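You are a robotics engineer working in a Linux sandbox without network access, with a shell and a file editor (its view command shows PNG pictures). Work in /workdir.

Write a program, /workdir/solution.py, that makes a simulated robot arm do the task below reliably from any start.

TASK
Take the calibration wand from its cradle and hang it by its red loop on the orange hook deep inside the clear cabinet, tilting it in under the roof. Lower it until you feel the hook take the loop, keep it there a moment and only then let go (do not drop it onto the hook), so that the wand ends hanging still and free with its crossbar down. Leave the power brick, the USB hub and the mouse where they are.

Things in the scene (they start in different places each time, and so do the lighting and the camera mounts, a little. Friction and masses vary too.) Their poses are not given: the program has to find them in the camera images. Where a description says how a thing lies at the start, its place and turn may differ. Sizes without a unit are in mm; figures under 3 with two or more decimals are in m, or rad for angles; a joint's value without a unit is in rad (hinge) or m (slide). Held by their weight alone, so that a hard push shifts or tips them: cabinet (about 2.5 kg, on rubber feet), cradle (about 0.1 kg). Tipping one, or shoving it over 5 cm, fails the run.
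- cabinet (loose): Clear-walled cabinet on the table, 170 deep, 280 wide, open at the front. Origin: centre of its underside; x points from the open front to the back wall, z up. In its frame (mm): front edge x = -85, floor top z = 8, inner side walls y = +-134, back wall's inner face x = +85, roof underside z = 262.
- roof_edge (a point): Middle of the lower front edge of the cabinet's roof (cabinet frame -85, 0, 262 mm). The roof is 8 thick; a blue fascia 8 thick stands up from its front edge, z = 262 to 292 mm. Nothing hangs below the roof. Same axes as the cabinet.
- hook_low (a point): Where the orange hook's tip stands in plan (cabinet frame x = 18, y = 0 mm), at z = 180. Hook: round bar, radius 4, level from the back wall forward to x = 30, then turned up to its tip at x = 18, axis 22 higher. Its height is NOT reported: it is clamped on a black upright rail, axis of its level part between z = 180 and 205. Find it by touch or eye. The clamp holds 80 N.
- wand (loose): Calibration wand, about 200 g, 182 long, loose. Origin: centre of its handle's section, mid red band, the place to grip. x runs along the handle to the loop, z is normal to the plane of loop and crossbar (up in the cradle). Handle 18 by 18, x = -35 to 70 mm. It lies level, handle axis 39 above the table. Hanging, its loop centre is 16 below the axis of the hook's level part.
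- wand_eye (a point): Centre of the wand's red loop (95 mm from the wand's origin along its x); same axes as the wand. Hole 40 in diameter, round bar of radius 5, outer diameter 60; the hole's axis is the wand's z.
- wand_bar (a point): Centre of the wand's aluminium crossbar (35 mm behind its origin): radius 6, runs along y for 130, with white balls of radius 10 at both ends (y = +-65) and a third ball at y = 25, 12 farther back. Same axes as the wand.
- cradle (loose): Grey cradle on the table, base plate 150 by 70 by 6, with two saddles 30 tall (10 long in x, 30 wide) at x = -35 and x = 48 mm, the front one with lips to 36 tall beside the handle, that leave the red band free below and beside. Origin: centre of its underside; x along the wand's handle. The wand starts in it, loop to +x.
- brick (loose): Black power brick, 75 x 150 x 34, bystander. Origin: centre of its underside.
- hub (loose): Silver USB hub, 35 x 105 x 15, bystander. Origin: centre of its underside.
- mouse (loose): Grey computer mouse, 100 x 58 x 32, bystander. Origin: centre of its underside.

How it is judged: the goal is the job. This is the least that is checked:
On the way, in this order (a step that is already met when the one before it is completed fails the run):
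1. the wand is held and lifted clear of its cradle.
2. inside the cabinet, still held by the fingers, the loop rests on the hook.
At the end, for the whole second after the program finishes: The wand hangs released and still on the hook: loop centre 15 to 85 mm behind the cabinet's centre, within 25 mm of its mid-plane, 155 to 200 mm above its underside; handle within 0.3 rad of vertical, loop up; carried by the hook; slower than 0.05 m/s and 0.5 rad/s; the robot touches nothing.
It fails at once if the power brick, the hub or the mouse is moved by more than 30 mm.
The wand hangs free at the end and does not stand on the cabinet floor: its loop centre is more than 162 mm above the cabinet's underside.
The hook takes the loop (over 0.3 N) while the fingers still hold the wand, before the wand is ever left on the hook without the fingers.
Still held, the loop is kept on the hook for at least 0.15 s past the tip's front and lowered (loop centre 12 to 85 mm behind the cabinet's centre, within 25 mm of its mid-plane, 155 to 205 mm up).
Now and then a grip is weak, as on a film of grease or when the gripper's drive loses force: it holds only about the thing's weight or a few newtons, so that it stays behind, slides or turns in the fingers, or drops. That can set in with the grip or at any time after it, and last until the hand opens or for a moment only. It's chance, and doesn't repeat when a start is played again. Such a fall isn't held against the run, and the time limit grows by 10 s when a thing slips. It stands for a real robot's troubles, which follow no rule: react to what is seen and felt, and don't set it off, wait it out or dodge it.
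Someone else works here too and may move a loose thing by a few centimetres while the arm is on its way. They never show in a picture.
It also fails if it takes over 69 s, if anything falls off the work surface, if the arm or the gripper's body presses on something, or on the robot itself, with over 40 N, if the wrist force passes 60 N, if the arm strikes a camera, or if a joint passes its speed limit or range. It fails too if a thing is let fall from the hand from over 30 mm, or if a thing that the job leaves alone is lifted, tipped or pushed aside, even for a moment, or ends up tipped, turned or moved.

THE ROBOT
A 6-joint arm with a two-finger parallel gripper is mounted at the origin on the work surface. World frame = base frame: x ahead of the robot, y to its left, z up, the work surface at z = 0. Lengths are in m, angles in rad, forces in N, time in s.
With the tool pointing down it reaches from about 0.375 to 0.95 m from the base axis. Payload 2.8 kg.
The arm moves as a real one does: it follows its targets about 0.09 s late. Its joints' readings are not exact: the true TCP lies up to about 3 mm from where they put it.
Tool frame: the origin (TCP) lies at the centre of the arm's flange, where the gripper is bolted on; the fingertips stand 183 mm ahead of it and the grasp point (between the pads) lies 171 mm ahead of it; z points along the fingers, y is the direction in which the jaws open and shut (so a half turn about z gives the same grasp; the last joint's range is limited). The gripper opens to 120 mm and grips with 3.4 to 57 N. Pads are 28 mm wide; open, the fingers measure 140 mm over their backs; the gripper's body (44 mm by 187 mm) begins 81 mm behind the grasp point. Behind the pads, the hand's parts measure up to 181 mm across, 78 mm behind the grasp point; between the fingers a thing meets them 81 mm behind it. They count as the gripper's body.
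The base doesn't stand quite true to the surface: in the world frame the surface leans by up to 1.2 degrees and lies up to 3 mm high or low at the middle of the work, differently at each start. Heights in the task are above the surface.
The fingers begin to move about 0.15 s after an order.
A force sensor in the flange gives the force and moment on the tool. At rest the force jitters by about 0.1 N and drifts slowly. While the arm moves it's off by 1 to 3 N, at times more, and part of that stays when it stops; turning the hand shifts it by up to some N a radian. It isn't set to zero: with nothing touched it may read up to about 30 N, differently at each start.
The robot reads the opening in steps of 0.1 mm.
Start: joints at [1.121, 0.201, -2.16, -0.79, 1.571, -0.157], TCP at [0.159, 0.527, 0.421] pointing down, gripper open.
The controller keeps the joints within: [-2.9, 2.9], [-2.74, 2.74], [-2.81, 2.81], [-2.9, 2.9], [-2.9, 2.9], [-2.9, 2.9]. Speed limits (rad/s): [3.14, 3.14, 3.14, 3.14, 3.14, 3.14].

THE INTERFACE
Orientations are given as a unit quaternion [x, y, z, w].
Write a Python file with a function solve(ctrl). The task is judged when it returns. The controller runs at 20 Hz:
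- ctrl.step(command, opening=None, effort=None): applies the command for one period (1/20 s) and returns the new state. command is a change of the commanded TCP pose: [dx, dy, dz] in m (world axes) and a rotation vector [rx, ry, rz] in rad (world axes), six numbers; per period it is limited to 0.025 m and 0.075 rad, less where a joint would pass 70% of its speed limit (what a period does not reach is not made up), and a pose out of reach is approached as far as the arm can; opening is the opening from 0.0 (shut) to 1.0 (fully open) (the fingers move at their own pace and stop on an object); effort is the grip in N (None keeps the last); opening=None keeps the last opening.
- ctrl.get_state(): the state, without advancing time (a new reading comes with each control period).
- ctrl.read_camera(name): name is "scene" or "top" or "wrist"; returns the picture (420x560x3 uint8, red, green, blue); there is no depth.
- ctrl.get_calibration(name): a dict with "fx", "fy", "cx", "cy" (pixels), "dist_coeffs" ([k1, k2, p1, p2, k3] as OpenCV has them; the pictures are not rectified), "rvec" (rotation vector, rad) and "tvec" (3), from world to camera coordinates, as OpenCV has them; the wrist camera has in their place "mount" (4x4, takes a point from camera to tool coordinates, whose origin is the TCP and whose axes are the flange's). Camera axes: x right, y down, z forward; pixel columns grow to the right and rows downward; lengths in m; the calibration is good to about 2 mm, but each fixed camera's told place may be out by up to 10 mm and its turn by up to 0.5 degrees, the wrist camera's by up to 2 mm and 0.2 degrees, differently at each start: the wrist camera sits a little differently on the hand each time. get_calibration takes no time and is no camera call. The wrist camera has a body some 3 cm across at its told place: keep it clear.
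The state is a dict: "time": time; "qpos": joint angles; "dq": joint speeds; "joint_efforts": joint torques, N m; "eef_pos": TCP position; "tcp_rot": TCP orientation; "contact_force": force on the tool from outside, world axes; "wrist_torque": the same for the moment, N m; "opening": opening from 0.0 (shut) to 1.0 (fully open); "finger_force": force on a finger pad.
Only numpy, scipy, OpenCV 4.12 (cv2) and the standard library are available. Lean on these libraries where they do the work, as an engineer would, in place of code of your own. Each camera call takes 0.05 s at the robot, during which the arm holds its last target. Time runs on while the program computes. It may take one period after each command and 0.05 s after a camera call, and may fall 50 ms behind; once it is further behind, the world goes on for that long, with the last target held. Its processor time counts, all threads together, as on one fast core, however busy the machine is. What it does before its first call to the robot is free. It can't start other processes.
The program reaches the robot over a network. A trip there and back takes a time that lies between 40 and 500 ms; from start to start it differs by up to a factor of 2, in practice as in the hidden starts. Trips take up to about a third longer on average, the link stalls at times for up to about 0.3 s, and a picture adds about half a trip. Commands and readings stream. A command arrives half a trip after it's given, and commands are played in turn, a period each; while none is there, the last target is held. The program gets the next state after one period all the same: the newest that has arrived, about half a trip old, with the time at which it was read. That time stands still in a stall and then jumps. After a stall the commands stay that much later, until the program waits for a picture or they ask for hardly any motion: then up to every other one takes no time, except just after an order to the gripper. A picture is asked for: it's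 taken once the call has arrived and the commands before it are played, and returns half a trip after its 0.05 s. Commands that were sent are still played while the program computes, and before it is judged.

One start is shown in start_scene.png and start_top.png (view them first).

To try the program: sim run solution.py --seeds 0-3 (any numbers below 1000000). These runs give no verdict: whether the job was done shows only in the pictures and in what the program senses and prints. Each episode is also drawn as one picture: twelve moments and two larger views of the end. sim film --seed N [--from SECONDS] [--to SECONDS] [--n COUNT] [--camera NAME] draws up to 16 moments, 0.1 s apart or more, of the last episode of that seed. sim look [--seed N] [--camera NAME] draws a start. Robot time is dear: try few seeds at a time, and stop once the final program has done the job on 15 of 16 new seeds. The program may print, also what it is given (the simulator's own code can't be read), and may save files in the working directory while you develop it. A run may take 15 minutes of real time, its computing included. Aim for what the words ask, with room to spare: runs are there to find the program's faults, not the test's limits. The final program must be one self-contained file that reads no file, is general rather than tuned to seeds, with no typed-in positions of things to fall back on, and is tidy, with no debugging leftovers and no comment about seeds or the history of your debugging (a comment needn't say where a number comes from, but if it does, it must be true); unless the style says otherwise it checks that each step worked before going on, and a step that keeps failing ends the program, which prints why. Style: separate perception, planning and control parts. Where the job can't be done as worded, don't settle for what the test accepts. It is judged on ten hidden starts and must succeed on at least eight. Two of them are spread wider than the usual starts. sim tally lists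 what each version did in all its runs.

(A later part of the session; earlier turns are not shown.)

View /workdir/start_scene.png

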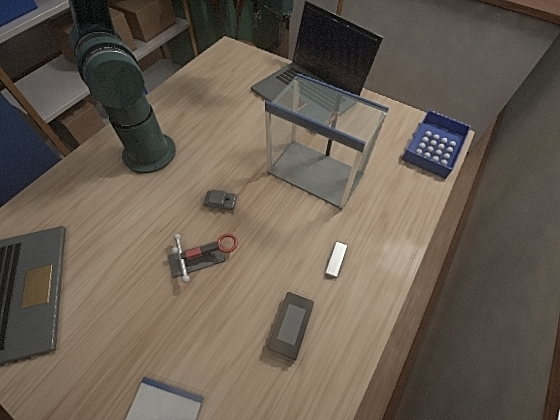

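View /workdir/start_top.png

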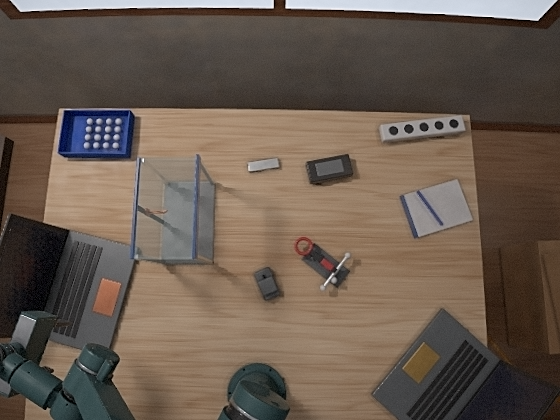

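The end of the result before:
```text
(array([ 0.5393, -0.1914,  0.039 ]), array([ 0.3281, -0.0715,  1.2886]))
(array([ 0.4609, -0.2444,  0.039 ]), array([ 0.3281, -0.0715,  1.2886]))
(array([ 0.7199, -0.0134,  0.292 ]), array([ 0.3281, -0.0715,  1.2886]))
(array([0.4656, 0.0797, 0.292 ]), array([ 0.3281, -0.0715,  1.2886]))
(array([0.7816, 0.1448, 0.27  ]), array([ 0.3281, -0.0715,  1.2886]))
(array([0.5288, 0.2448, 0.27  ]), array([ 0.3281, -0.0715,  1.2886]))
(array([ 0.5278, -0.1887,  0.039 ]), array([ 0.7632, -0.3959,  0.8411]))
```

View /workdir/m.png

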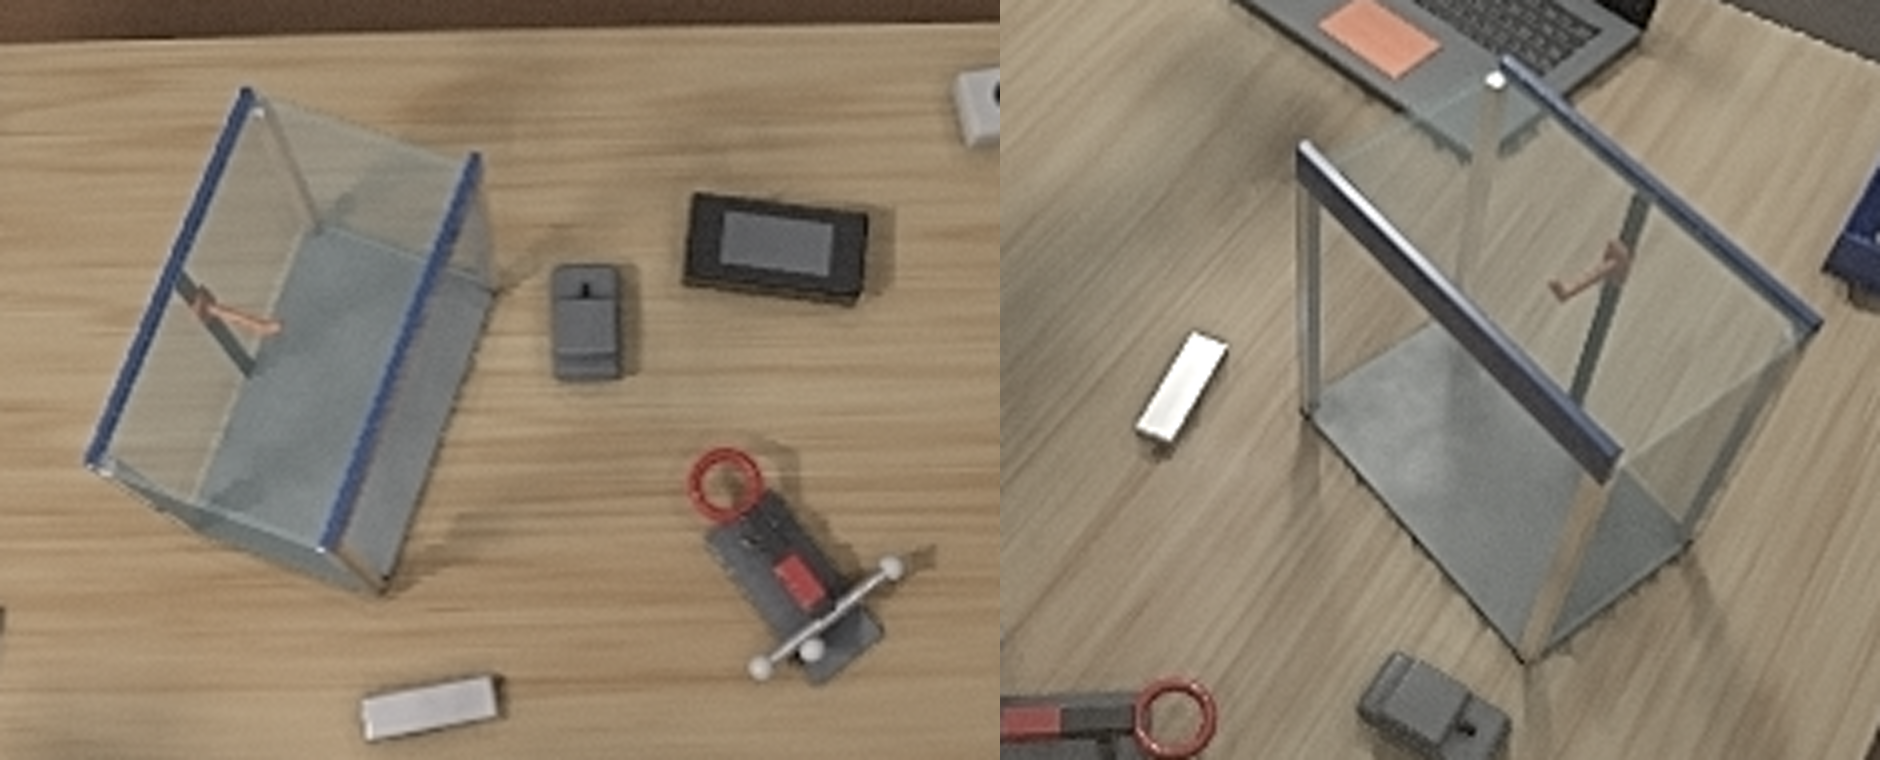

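```bash
cd /workdir; cat > probe2.py <<'E'
import numpy as np, cv2, pickle, time
from scipy.spatial.transform import Rotation as R
def solve(ctrl):
    np.set_printoptions(precision=4,suppress=True)
    s=ctrl.get_state()
    cal={n:ctrl.get_calibration(n) for n in ("scene","top","wrist")}
    log=[];shots=[]
    P=[s['eef_pos'].copy(),R.from_quat(s['tcp_rot'])]
    def step(c,**k):
        s=ctrl.step(c,**k); log.append((s,P[0].copy(),P[1].as_quat())); return s
    def move(p,r,v=.3,w=.8):
        p0,r0=P[0].copy(),P[1]; rv=(r*r0.inv()).as_rotvec()
        n=int(max(np.linalg.norm(p-p0)/v,np.linalg.norm(rv)/w,.4)*1.5*20)
        for i in range(1,n+1):
            u=i/n;u=u*u*(3-2*u)
            pn=p0+(p-p0)*u; rn=R.from_rotvec(rv*u)*r0
            c=np.r_[pn-P[0],(rn*P[1].inv()).as_rotvec()];P[0]=pn;P[1]=rn
            step(c)
    def shot(names=('wrist',)):
        for i in range(10): step(np.zeros(6))
        im={n:ctrl.read_camera(n) for n in names}; s=step(np.zeros(6))
        shots.append((s,im)); print(s['time'],s['qpos'],s['eef_pos']-P[0],(R.from_quat(s['tcp_rot'])*P[1].inv()).as_rotvec(),s['contact_force'])
    def ori(yaw,tilt): return R.from_euler('ZYX',[yaw,tilt,180],degrees=True)
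    def at(g,r): return np.array(g)-r.apply([0,0,.171])
    move(np.array([.25,.45,.56]),ori(60,0))
    move(np.array([.48,.1,.56]),ori(40,0))
    r=ori(34,0); move(at([.457,-.243,.19],r),r); shot(('wrist','top','scene'))
    r=ori(34,20); move(at([.465,-.238,.14],r),r); shot()
    move(at([.457,-.243,.08],r),r); shot(('wrist','scene'))
    move(at([.457,-.243,.2],r),r)
    cx=np.array([np.cos(1.22),np.sin(1.22),0]);f=np.array([.593,.033,0])
    r=ori(70,-45); move(at(f-.08*cx+[0,0,.2],r),r); shot(('wrist','scene','top'))
    r=ori(70,-62); move(at(f-.05*cx+[0,0,.16],r),r); shot(('wrist','scene','top'))
    r=ori(80,-68); move(at(f-.03*cx+[0,0,.14],r),r); shot(('wrist','scene','top'))
    pickle.dump((cal,shots,log),open('d/p2.pk','wb'))
E
sim run probe2.py --seeds 0; python3 -c "
import pickle,cv2,numpy as np
cal,shots,log=pickle.load(open('d/p2.pk','rb'))
I=[s[1]['wrist'] for s in shots]+[shots[-1][1]['scene'],shots[-1][1]['top'],shots[2][1]['scene']]
cv2.imwrite('m.png',np.vstack([np.hstack(I[i:i+3]) for i in (0,3,6)])[...,::-1])"
```

View /workdir/m.png

```text
seed 0: ran (17.22 s)
  peaks (forces smoothed over 0.04 s; joint_speed as a share of its limit): {'wrist_N': 2.73, 'joint_speed': 0.4}
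  printed:
    5.8917 [-0.6529  0.2738 -2.3061 -1.0143  1.581  -1.2462] [0.001  0.0021 0.0039] [ 0.005  -0.0103 -0.    ] [ 10.4069  11.7935 -23.0816]
    7.25 [-0.502   0.4342 -2.1866 -0.8925  1.2712 -1.0717] [0.001 0.002 0.004] [ 0.0051 -0.0107  0.0005] [ 10.2751  12.0354 -25.6819]
    8.7083 [-0.5166  0.5912 -2.2182 -1.0847  1.2685 -1.0868] [0.001  0.0021 0.0037] [ 0.0051 -0.0097  0.0005] [ 10.5655  11.4188 -24.7717]
    12.6667 [-0.5182  0.3861 -2.2336 -0.8805  2.3533 -1.8088] [0.0009 0.0022 0.0039] [ 0.0102 -0.0048 -0.0012] [  6.8574  12.3391 -18.5571]
    14.2583 [-0.5365  0.5656 -2.2263 -0.8772  2.6324 -1.9593] [0.001  0.0021 0.0032] [ 0.0114 -0.0034 -0.0017] [  6.0572  11.735  -17.072 ]
    15.85 [-0.502   0.6022 -2.017  -0.3624  2.6531 -2.3191] [0.001  0.0021 0.0041] [ 0.012  -0.0029 -0.0025] [  5.6258  10.1598 -16.6702]
seed 0 drawn, picture: /workdir/pics/film_2_0.png
1 run
```

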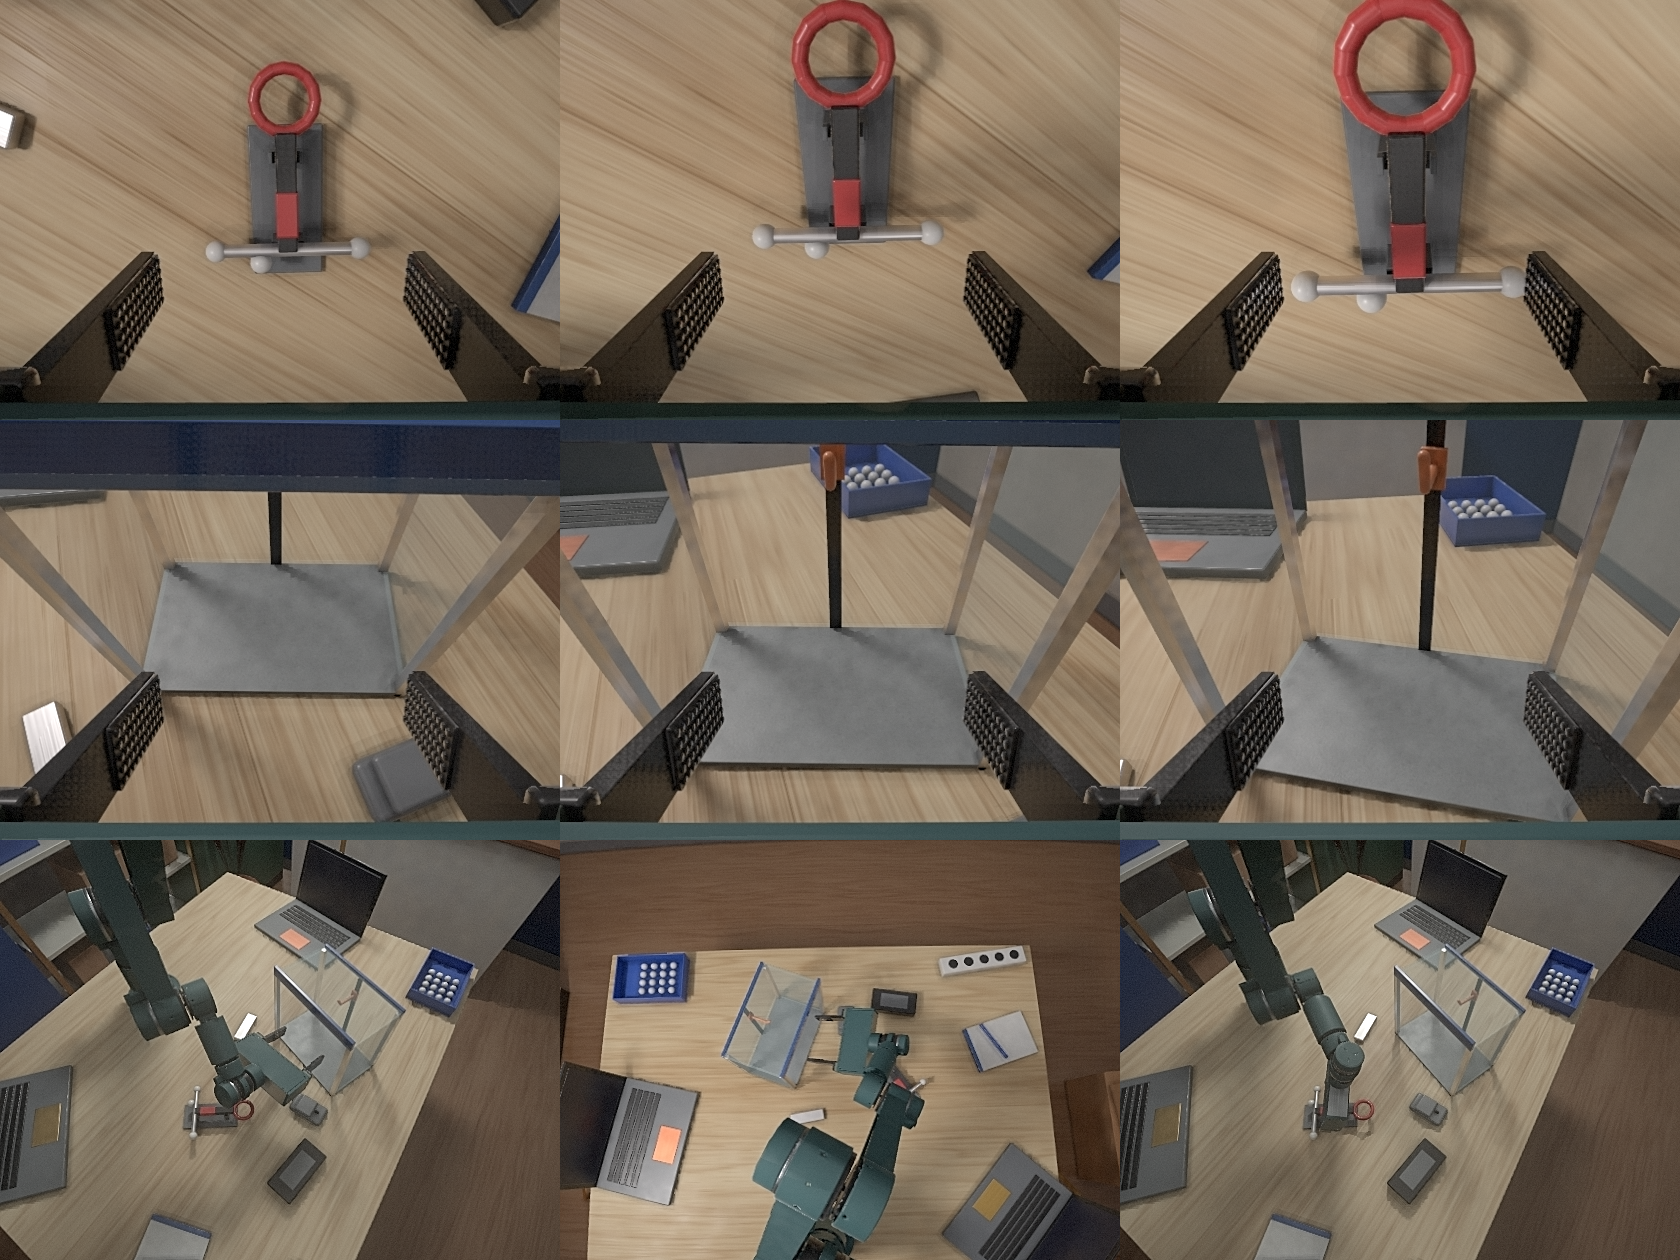

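```bash
cd /workdir; cat > k.py <<'E'
import pickle,numpy as np,itertools
from scipy.spatial.transform import Rotation as R
from scipy.optimize import least_squares
np.set_printoptions(precision=4,suppress=True,linewidth=150)
cal,shots,log=pickle.load(open('d/p2.pk','rb'))
Q=np.array([l[0]['qpos'] for l in log]);P=np.array([l[0]['eef_pos'] for l in log]);O=R.from_quat([l[0]['tcp_rot'] for l in log])
best=[]
for s in itertools.product([1,-1],repeat=5):
  a=s[0]*Q[:,1]+s[1]*Q[:,2]+s[2]*Q[:,3]
  M=R.from_euler('ZY',np.c_[Q[:,0],a])
  for ax in 'XZ':
   for off in (0,1,2,3):
    M2=M*R.from_euler(ax,s[3]*Q[:,4]+off*np.pi/2)
    for ax6 in 'XYZ':
     C=(M2*R.from_euler(ax6,s[4]*Q[:,5])).inv()*O
     best.append(((C*C[0].inv()).magnitude().max(),s,ax,off,ax6,C[0].as_matrix().round(2).tolist()))
best.sort(key=lambda b:b[0]);print(*best[:5],sep='\n')
_,s,ax,off,ax6,C=best[0]
R1=R.from_euler('Z',Q[:,0]);R2=R1*R.from_euler('Y',s[0]*Q[:,1]);R3=R2*R.from_euler('Y',s[1]*Q[:,2]);R4=R3*R.from_euler('Y',s[2]*Q[:,3])
cols=[np.tile([0,0,1.],(len(Q),1)),R1.apply([0,1,0]),R2.apply([0,0,1]),R2.apply([1,0,0]),R3.apply([0,0,1]),R3.apply([1,0,0]),R4.apply([0,0,1]),R4.apply([1,0,0]),O.apply([0,0,1])]
A=np.stack([c.ravel() for c in cols],1);x=np.linalg.lstsq(A,P.ravel(),rcond=None)[0];print(x,abs(A@x-P.ravel()).max())
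for l in log[110:135]: print(l[0]['time'],l[0]['eef_pos']-l[1],l[0]['contact_force'],l[0]['wrist_torque'])
E
python3 k.py
```

```text
(np.float64(7.909121606961004e-16), (1, -1, 1, 1, -1), 'Z', 0, 'Y', [[0.0, -1.0, 0.0], [0.0, 0.0, -1.0], [1.0, 0.0, 0.0]])
(np.float64(8.442625997478313e-16), (1, -1, 1, 1, -1), 'Z', 1, 'X', [[0.0, 0.0, -1.0], [-0.0, 1.0, 0.0], [1.0, 0.0, 0.0]])
(np.float64(1.0312901885103813e-15), (1, -1, 1, 1, 1), 'Z', 3, 'X', [[0.0, -0.0, 1.0], [0.0, -1.0, -0.0], [1.0, 0.0, 0.0]])
(np.float64(1.6136471996107273e-15), (1, -1, 1, 1, 1), 'Z', 2, 'Y', [[-0.0, 1.0, 0.0], [0.0, -0.0, 1.0], [1.0, 0.0, -0.0]])
(np.float64(0.8281814093760186), (1, 1, -1, -1, -1), 'Z', 0, 'Y', [[-0.01, 1.0, 0.06], [0.37, 0.06, -0.93], [-0.93, 0.01, -0.37]])
[ 0.3299  0.0862  0.4193  0.      0.369  -0.      0.2    -0.      0.0574] 8.881784197001252e-16
5.9917 [-0.0026 -0.0004  0.0078] [ 10.6956  12.1017 -23.3479] [ 0.1669 -0.396  -0.144 ]
6.05 [-0.0066 -0.0031  0.0121] [ 10.2669  11.8868 -23.0803] [ 0.2043 -0.3821 -0.1331]
6.1 [-0.0109 -0.0069  0.0174] [ 10.2491  12.4691 -22.3505] [ 0.1603 -0.3762 -0.1313]
6.1417 [-0.0149 -0.0103  0.022 ] [ 10.107   11.1668 -21.9153] [ 0.1305 -0.3899 -0.1407]
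6.1917 [-0.0174 -0.0122  0.0251] [ 10.4848  10.754  -22.7217] [ 0.2012 -0.4376 -0.1465]
6.2417 [-0.0193 -0.0138  0.0277] [  9.8534  11.8164 -23.2047] [ 0.2263 -0.4877 -0.1414]
6.3 [-0.0192 -0.0141  0.0281] [  9.634   11.0009 -22.6979] [ 0.2547 -0.5453 -0.1479]
6.3417 [-0.02   -0.0146  0.0286] [ 10.7025  11.6217 -23.4225] [ 0.3106 -0.6068 -0.155 ]
6.4 [-0.0176 -0.013   0.0257] [ 10.4041  11.614  -24.6101] [ 0.3576 -0.6499 -0.1485]
6.4417 [-0.0163 -0.0121  0.0241] [ 10.5133  12.0771 -25.1651] [ 0.3859 -0.7203 -0.1656]
6.4833 [-0.0138 -0.0104  0.0214] [ 10.184   11.3353 -24.4503] [ 0.4049 -0.7693 -0.1661]
6.55 [-0.0076 -0.0062  0.0147] [  9.743   11.2791 -25.3834] [ 0.4634 -0.8219 -0.1721]
6.5917 [-0.004  -0.0038  0.0108] [ 10.7316  11.7997 -25.6199] [ 0.471  -0.8707 -0.1623]
6.6417 [-0.0009 -0.0017  0.0074] [ 11.2369  12.0683 -25.217 ] [ 0.478  -0.8978 -0.1759]
6.6917 [ 0.0006 -0.0005  0.0056] [ 11.606   12.3984 -25.4926] [ 0.4789 -0.9217 -0.1615]
6.75 [0.0009 0.0002 0.005 ] [ 10.6451  12.2414 -25.1831] [ 0.4628 -0.8664 -0.1794]
6.8 [0.0009 0.0004 0.0049] [ 10.0532  12.0279 -25.0834] [ 0.455  -0.8728 -0.1809]
6.85 [0.0008 0.0006 0.0046] [ 10.6998  11.8823 -25.4005] [ 0.4751 -0.875  -0.184 ]
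6.9 [0.0008 0.0009 0.0044] [  9.9506  12.0185 -24.7912] [ 0.4877 -0.8957 -0.1888]
6.95 [0.0009 0.0011 0.0044] [ 10.1377  12.154  -24.8207] [ 0.4698 -0.8606 -0.1731]
7.0 [0.0009 0.0013 0.0043] [ 10.1165  12.338  -25.3203] [ 0.4667 -0.8884 -0.1883]
7.05 [0.0009 0.0015 0.0041] [ 10.2136  11.5749 -25.3606] [ 0.4574 -0.8623 -0.1726]
7.25 [0.001 0.002 0.004] [ 10.2751  12.0354 -25.6819] [ 0.4751 -0.8758 -0.1977]
7.3 [0.0012 0.0021 0.0052] [ 10.5072  12.0242 -25.4524] [ 0.4549 -0.8985 -0.1691]
7.3583 [0.0016 0.0024 0.0084] [ 10.5039  11.8522 -25.5961] [ 0.4701 -0.8521 -0.1886]
```

```bash
cd /workdir; mkdir -p looks; time (for s in $(seq 0 59); do f=$(sim look --seed $s --camera top | awk '{print $2}'); mv $f looks/top_$s.png; done); python3 -c "
import cv2,numpy as np
I=[cv2.imread(f'looks/top_{i}.png')[80:340,60:440] for i in range(6,36)]
cv2.imwrite('m.png',np.vstack([np.hstack(I[i:i+5]) for i in range(0,30,5)]))"
```

View /workdir/m.png

```text

real	1m7.869s
user	0m1.638s
sys	0m0.511s
```

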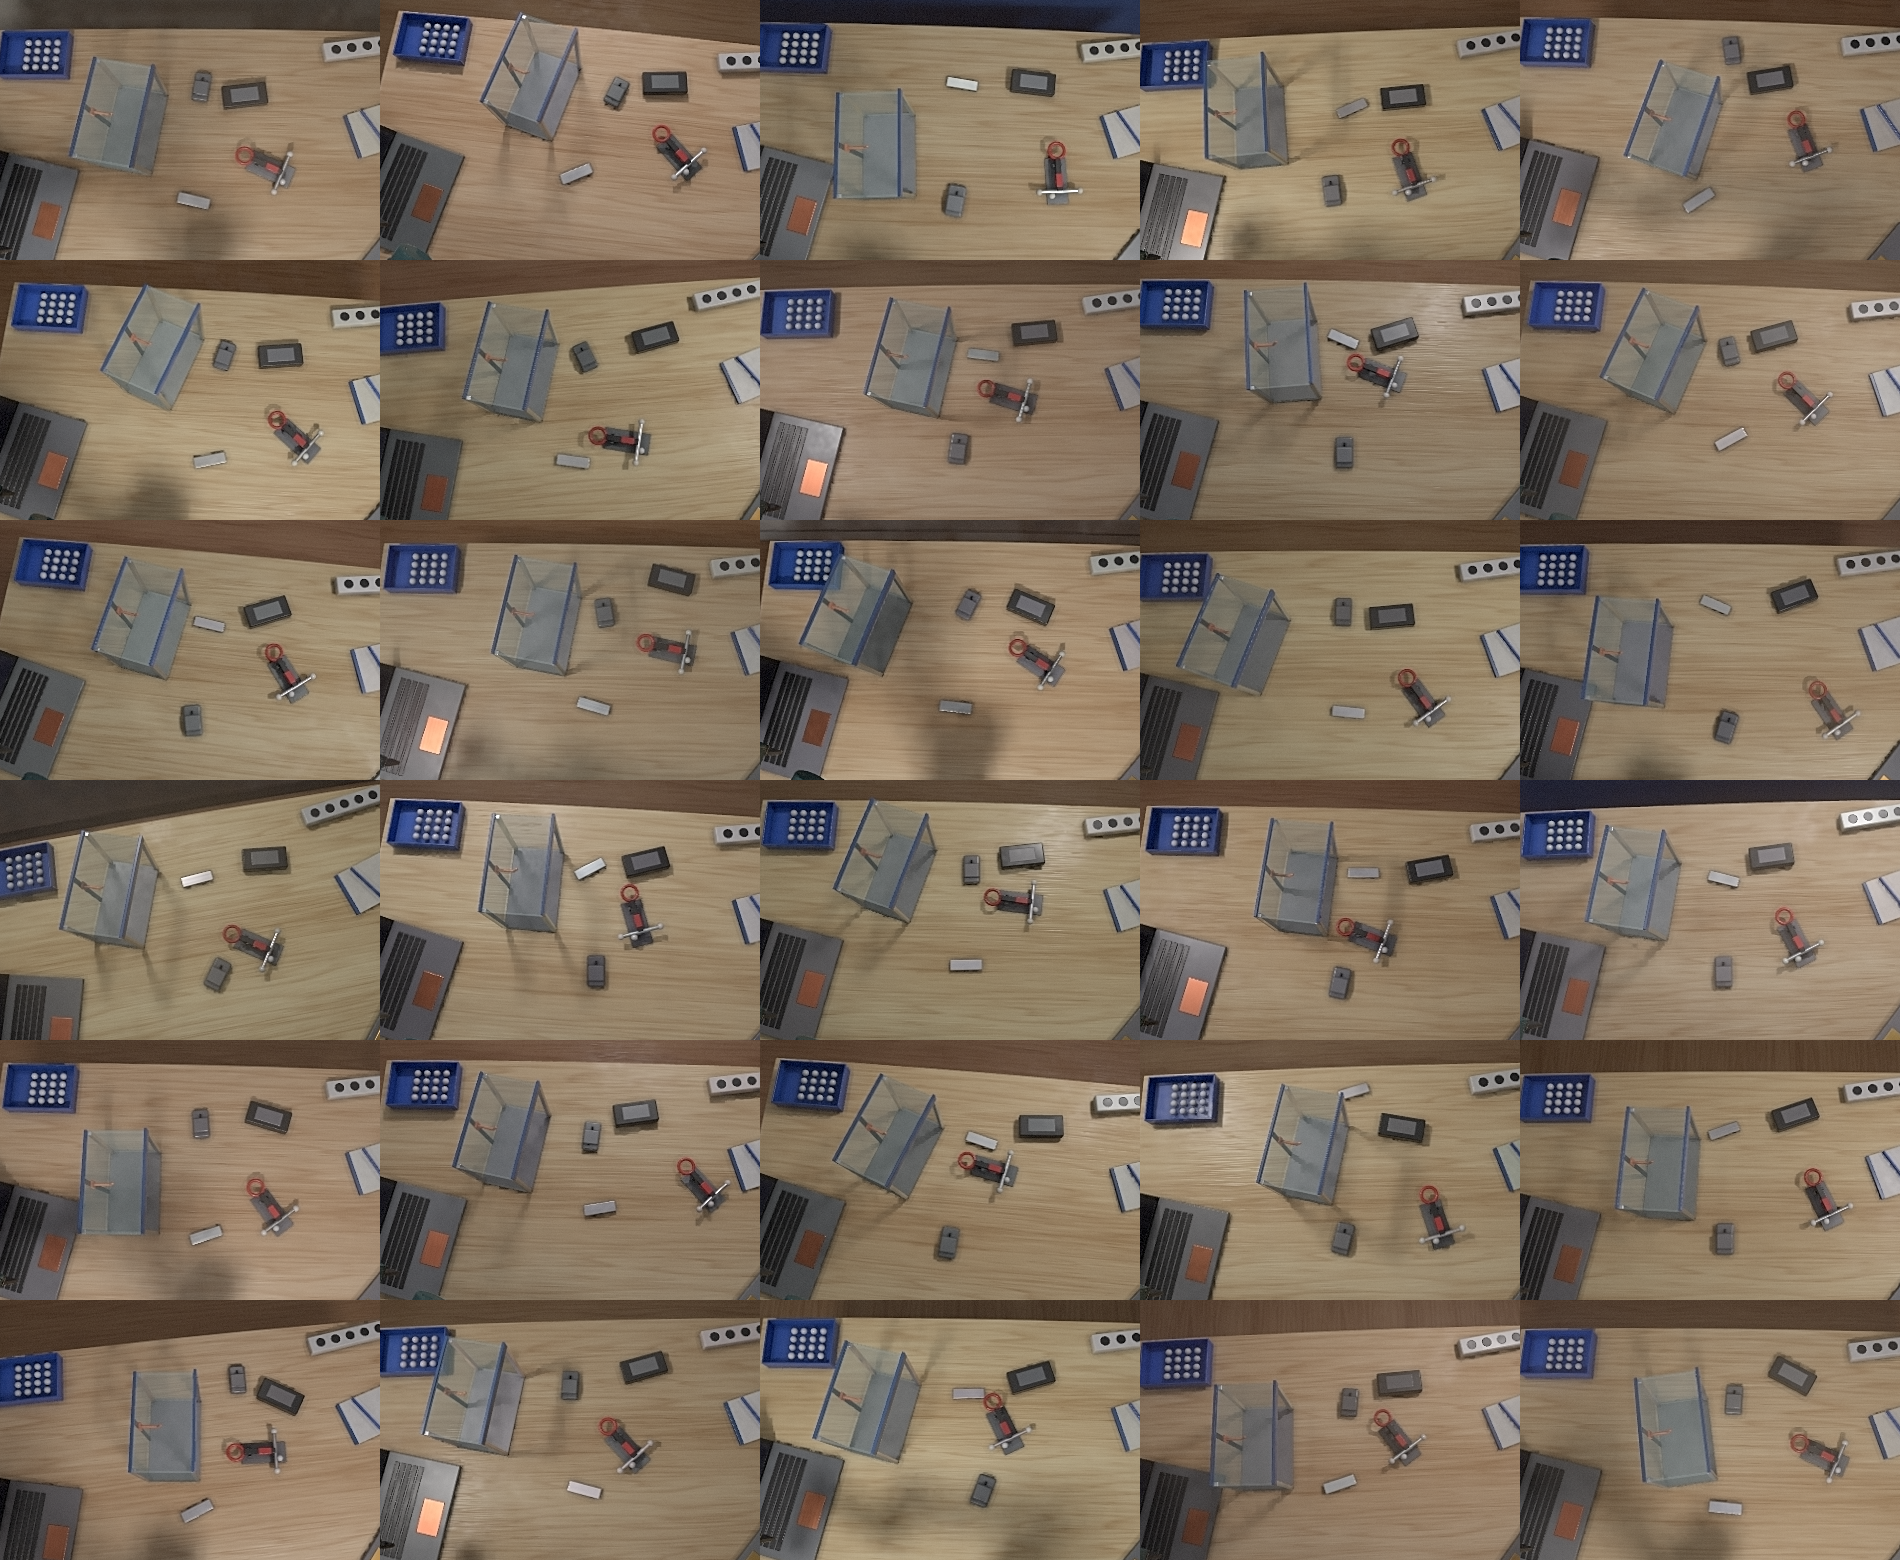

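```bash
cd /workdir; cat > k2.py <<'E'
import pickle,numpy as np,cv2
from scipy.spatial.transform import Rotation as R
cal,shots,log=pickle.load(open('d/p2.pk','rb'))
def proj(c,P):
    K=np.array([[c['fx'],0,c['cx']],[0,c['fy'],c['cy']],[0,0,1]])
    return cv2.projectPoints(np.array(P,float),c['rvec'],c['tvec'],K,c['dist_coeffs'])[0][:,0]
out=[]
for k,n,box in [(5,'top',(180,140,400,360)),(5,'scene',(110,90,330,310)),(3,'top',(180,140,400,360)),(3,'scene',(110,70,330,290))]:
    s,im=shots[k];q=s['qpos'];c=cal[n]
    R1=R.from_euler('Z',q[0]);R2=R1*R.from_euler('Y',q[1]);R3=R2*R.from_euler('Y',-q[2]);R4=R3*R.from_euler('Y',q[3])
    y=R1.apply([0,1,0]);S=np.array([0,0,.3299]);E=S+R2.apply([0,0,.4193]);W0=E+R3.apply([0,0,.369]);W1=W0+.0862*y;W2=W1+R4.apply([0,0,.2])
    T=R.from_quat(s['tcp_rot']);p=s['eef_pos']
    pts=[E,W0,W1,W2,p,p+T.apply([0,0,.171])]
    I=cv2.resize(im[n][box[1]:box[3],box[0]:box[2],::-1],None,fx=4,fy=4,interpolation=cv2.INTER_CUBIC)
    I=(255*(I/255.)**.6).astype(np.uint8)
    f=lambda P:((proj(c,P)-box[:2]+.5)*4).astype(np.int32)
    cv2.polylines(I,[f(pts)],False,(0,255,255),1)
    for P in pts[1:5]:
        d=(R.from_rotvec(c['rvec']).apply(P)+c['tvec'])[2]; cv2.circle(I,tuple(f([P])[0].tolist()),int(4*c['fx']*.04/d),(0,0,255),1)
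    for x in(-.022,.022): cv2.polylines(I,[f(p+T.apply([[x,-.0935,.09],[x,.0935,.09],[x,.0935,0],[x,-.0935,0]]))],True,(255,0,0),1)
    out.append(I)
cv2.imwrite('m.png',np.vstack([np.hstack(out[:2]),np.hstack(out[2:])]))
E
python3 k2.py
```

View /workdir/m.png

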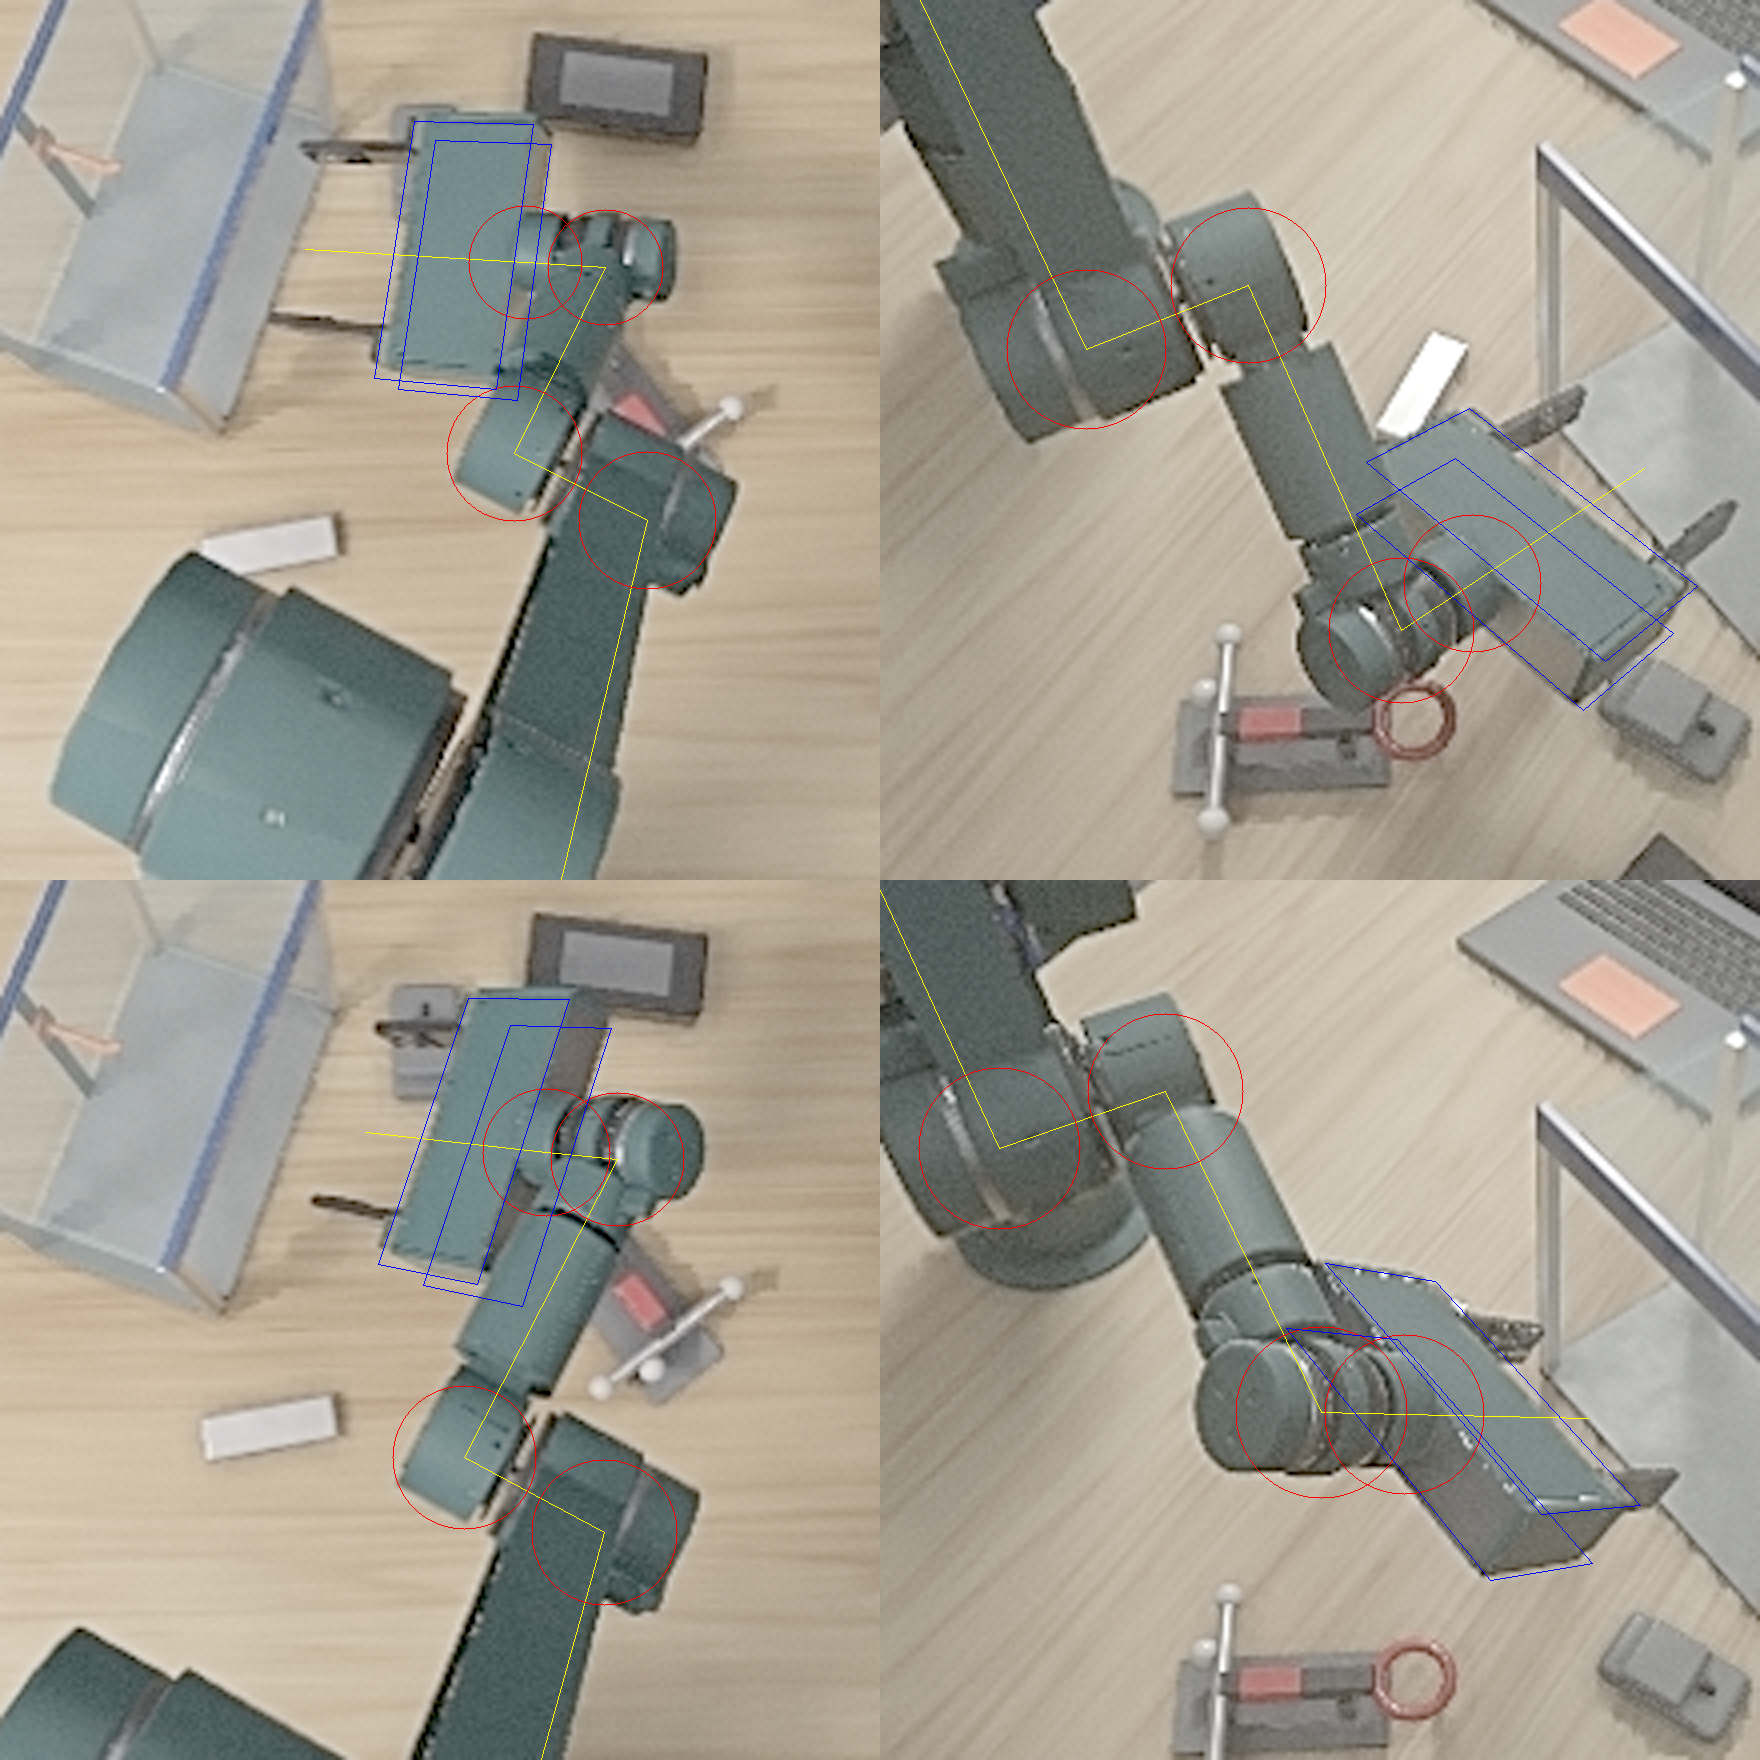

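```bash
cd /workdir; mkdir -p src; cat > src/a_geom.py <<'E'
"""Hang the calibration wand by its loop on the hook inside the cabinet.

Parts: geometry and kinematics, perception, planning, control, and the task itself.
Poses are 4x4 matrices; lengths are in m, angles in rad.
"""
from collections import deque, namedtuple
from itertools import product

import cv2
import numpy as np
from scipy.optimize import least_squares
from scipy.spatial.transform import Rotation

cv2.setNumThreads(1)


class Failure(Exception):
    """A step of the job did not work."""


# ======================================================================================
# Geometry and kinematics
# ======================================================================================

GRASP_DEPTH = 0.171                     # flange to the point between the pads
MAX_OPENING = 0.120
HANDLE_WIDTH = 0.018
EYE = np.array([0.095, 0.0, 0.0])       # centre of the loop, wand frame
BALLS = np.array([[-0.035, 0.065, 0.0], [-0.035, -0.065, 0.0], [-0.047, 0.025, 0.0]])
CRADLED_HEIGHT = 0.039
HOOK_HEIGHTS = (0.180, 0.205)
HANG_DROP = 0.016                       # hanging loop's centre below the hook's axis

SHOULDER, SIDE_OFFSET, UPPER_ARM, FOREARM = 0.3299, 0.0862, 0.4193, 0.369
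WRIST_LINK, FLANGE = 0.200, 0.0574
JOINT_LIMITS = np.array([2.9, 2.74, 2.81, 2.9, 2.9, 2.9])
FLANGE_AXES = np.array([[0.0, -1.0, 0.0], [0.0, 0.0, -1.0], [1.0, 0.0, 0.0]])


def pose(position=(0, 0, 0), rotvec=(0, 0, 0)):
    T = np.eye(4)
    T[:3, :3] = cv2.Rodrigues(np.asarray(rotvec, float))[0]
    T[:3, 3] = position
    return T


def shifted(T, offset):
    """T moved by an offset in the parent frame."""
    return pose(offset) @ T


def apply(T, points):
    return np.asarray(points) @ T[:3, :3].T + T[:3, 3]


def rotvec_of(T):
    return Rotation.from_matrix(T[:3, :3]).as_rotvec()


def yaw_of(T):
    return np.arctan2(T[1, 0], T[0, 0])


def unit(v):
    return v / np.linalg.norm(v, axis=-1, keepdims=True)


inv = np.linalg.inv
norm = np.linalg.norm
GRASP = pose((0, 0, GRASP_DEPTH))


def grasp_point(tool):
    return tool[:3, 3] + GRASP_DEPTH * tool[:3, 2]


def arm_frames(q):
    """For joint rows q: elbow, forearm end, both wrist centres, and the tool pose."""
    q = np.atleast_2d(q)
    zero = np.zeros(len(q))
    out = np.c_[np.cos(q[:, 0]), np.sin(q[:, 0]), zero]
    side = np.c_[-np.sin(q[:, 0]), np.cos(q[:, 0]), zero]

    def link(angle, length):
        return length * (np.sin(angle)[:, None] * out + np.c_[zero, zero, np.cos(angle)])

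    pitch = q[:, 1] - q[:, 2] + q[:, 3]
    elbow = link(q[:, 1], UPPER_ARM) + (0, 0, SHOULDER)
    forearm_end = elbow + link(q[:, 1] - q[:, 2], FOREARM)
    wrist1 = forearm_end + SIDE_OFFSET * side
    wrist2 = wrist1 + link(pitch, WRIST_LINK)
    turn = (Rotation.from_euler("ZYZ", np.c_[q[:, 0], pitch, q[:, 4]])
            * Rotation.from_euler("Y", -q[:, 5:]))
    tool = np.tile(np.eye(4), (len(q), 1, 1))
    tool[:, :3, :3] = turn.as_matrix() @ FLANGE_AXES
    tool[:, :3, 3] = wrist2 + FLANGE * tool[:, :3, 2]
    return elbow, forearm_end, wrist1, wrist2, tool


def forward(q):
    return arm_frames(q)[-1]


def inverse(tool):
    """Joint rows for tool poses, on the branch the arm starts in; NaN where out of reach."""
    tool = np.asarray(tool).reshape(-1, 4, 4)
    wrist = tool[:, :3, 3] - FLANGE * tool[:, :3, 2]
    with np.errstate(invalid="ignore"):
        radius = np.hypot(wrist[:, 0], wrist[:, 1])
        q1 = np.arctan2(wrist[:, 1], wrist[:, 0]) - np.arcsin(SIDE_OFFSET / radius)
        z = Rotation.from_euler("Z", -q1[:, None]).apply(tool[:, :3, 2].copy())
        q5 = np.arccos(-z[:, 1])
        pitch = np.arctan2(-z[:, 2], z[:, 0])
        x = Rotation.from_euler("ZYZ", np.c_[q1, pitch, q5]).apply(tool[:, :3, 0].copy(),
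                                                                   inverse=True)
        q6 = np.arctan2(-x[:, 0], x[:, 2])
        r = np.sqrt(radius ** 2 - SIDE_OFFSET ** 2) - WRIST_LINK * np.sin(pitch)
        h = wrist[:, 2] - SHOULDER - WRIST_LINK * np.cos(pitch)
        bend = np.arccos((r * r + h * h - UPPER_ARM ** 2 - FOREARM ** 2)
                         / (2 * UPPER_ARM * FOREARM))
    q2 = np.arctan2(r, h) - np.arctan2(FOREARM * np.sin(bend), UPPER_ARM + FOREARM * np.cos(bend))
    return np.c_[q1, q2, -bend, pitch - q2 - bend, q5, q6]

E
cat > f.py <<'E'
exec(open('src/a_geom.py').read())
import pickle
np.set_printoptions(precision=3,suppress=True,linewidth=160)
cal,shots,log=pickle.load(open('d/p2.pk','rb'))
Q=np.array([l[0]['qpos'] for l in log]);print(abs(inverse(forward(Q))-Q).max(),abs(forward(Q)[:,:3,3]-[l[0]['eef_pos'] for l in log]).max())
UP=np.eye(4);UP[:3,:3]=[[0,0,-1],[0,1,0],[1,0,0]]
def grip(t,down):
    T=pose(rotvec=(0,t,0))@pose(rotvec=(np.pi,0,0))
    if down:T=T@pose(rotvec=(0,0,np.pi))
    return T@inv(GRASP)
for cx,cy,yaw in [(.62,.11,70),(.57,.28,60),(.55,.3,50),(.5,.25,90),(.5,.1,100),(.66,.08,105),(.66,.15,60)]:
  C=pose((cx,cy,0),(0,0,np.radians(yaw)))
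  for t,down in((20,0),(33,1),(38,1)):
    o=[]
    for d in(0,10):
      T=C@pose((.047,0,.164),(0,0,np.radians(d)))@UP@pose(-EYE)@grip(np.radians(t),down)
      q=inverse(T); o.append((q[0],round(arm_frames(q)[2][0,2],3)))
    print(cx,cy,yaw,t,*o[0],o[1][1])
E
python3 f.py
```

```text
1.1102230246251565e-15 5.038289864833789e-05
0.62 0.11 70 20 [-0.238  1.265 -1.966 -1.957  2.776 -1.254] 0.089 0.182
0.62 0.11 70 33 [-0.197  1.109 -2.048 -1.815  2.548  1.846] 0.148 0.201
0.62 0.11 70 38 [-0.177  1.058 -2.063 -1.767  2.46   1.847] 0.167 0.211
0.57 0.28 60 20 [ 0.099  1.534 -1.683 -2.659  2.439 -0.445] -0.023 -0.001
0.57 0.28 60 33 [ 0.135  1.347 -1.904 -2.436  2.296  2.529] 0.056 0.082
0.57 0.28 60 38 [ 0.153  1.275 -1.96  -2.34   2.232  2.487] 0.085 0.109
0.55 0.3 50 20 [ 0.187  1.563 -1.681 -2.805  2.208 -0.273] -0.034 -0.025
0.55 0.3 50 33 [ 0.217  1.393 -1.89  -2.598  2.107  2.745] 0.039 0.053
0.55 0.3 50 38 [ 0.232  1.324 -1.949 -2.501  2.062  2.711] 0.066 0.081
0.5 0.25 90 20 [-0.008  1.122 -2.234 -1.764  2.792 -1.593] 0.151 0.234
0.5 0.25 90 33 [ 0.038  1.028 -2.263 -1.779  2.565  1.641] 0.182 0.233
0.5 0.25 90 38 [ 0.061  0.989 -2.271 -1.767  2.476  1.67 ] 0.194 0.238
0.5 0.1 100 20 [-0.285  0.708 -2.084 -0.338  2.572 -2.537] 0.302 0.315
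0.5 0.1 100 33 [-0.245  0.673 -2.225 -0.767  2.443  0.885] 0.3 0.321
0.5 0.1 100 38 [-0.224  0.667 -2.261 -0.896  2.383  0.97 ] 0.299 0.32
0.66 0.08 105 20 [-0.238  0.928 -1.483  0.081  2.541 -2.582] 0.306 0.318
0.66 0.08 105 33 [-0.209  0.849 -1.668 -0.336  2.415  0.82 ] 0.308 0.327
0.66 0.08 105 38 [-0.194  0.829 -1.716 -0.462  2.357  0.899] 0.308 0.328
0.66 0.15 60 20 [-0.142  1.468 -1.638 -2.333  2.63  -0.706] 0.004 0.055
0.66 0.15 60 33 [-0.105  1.265 -1.842 -2.096  2.444  2.256] 0.087 0.128
0.66 0.15 60 38 [-0.087  1.198 -1.884 -2.008  2.366  2.22 ] 0.114 0.15
```

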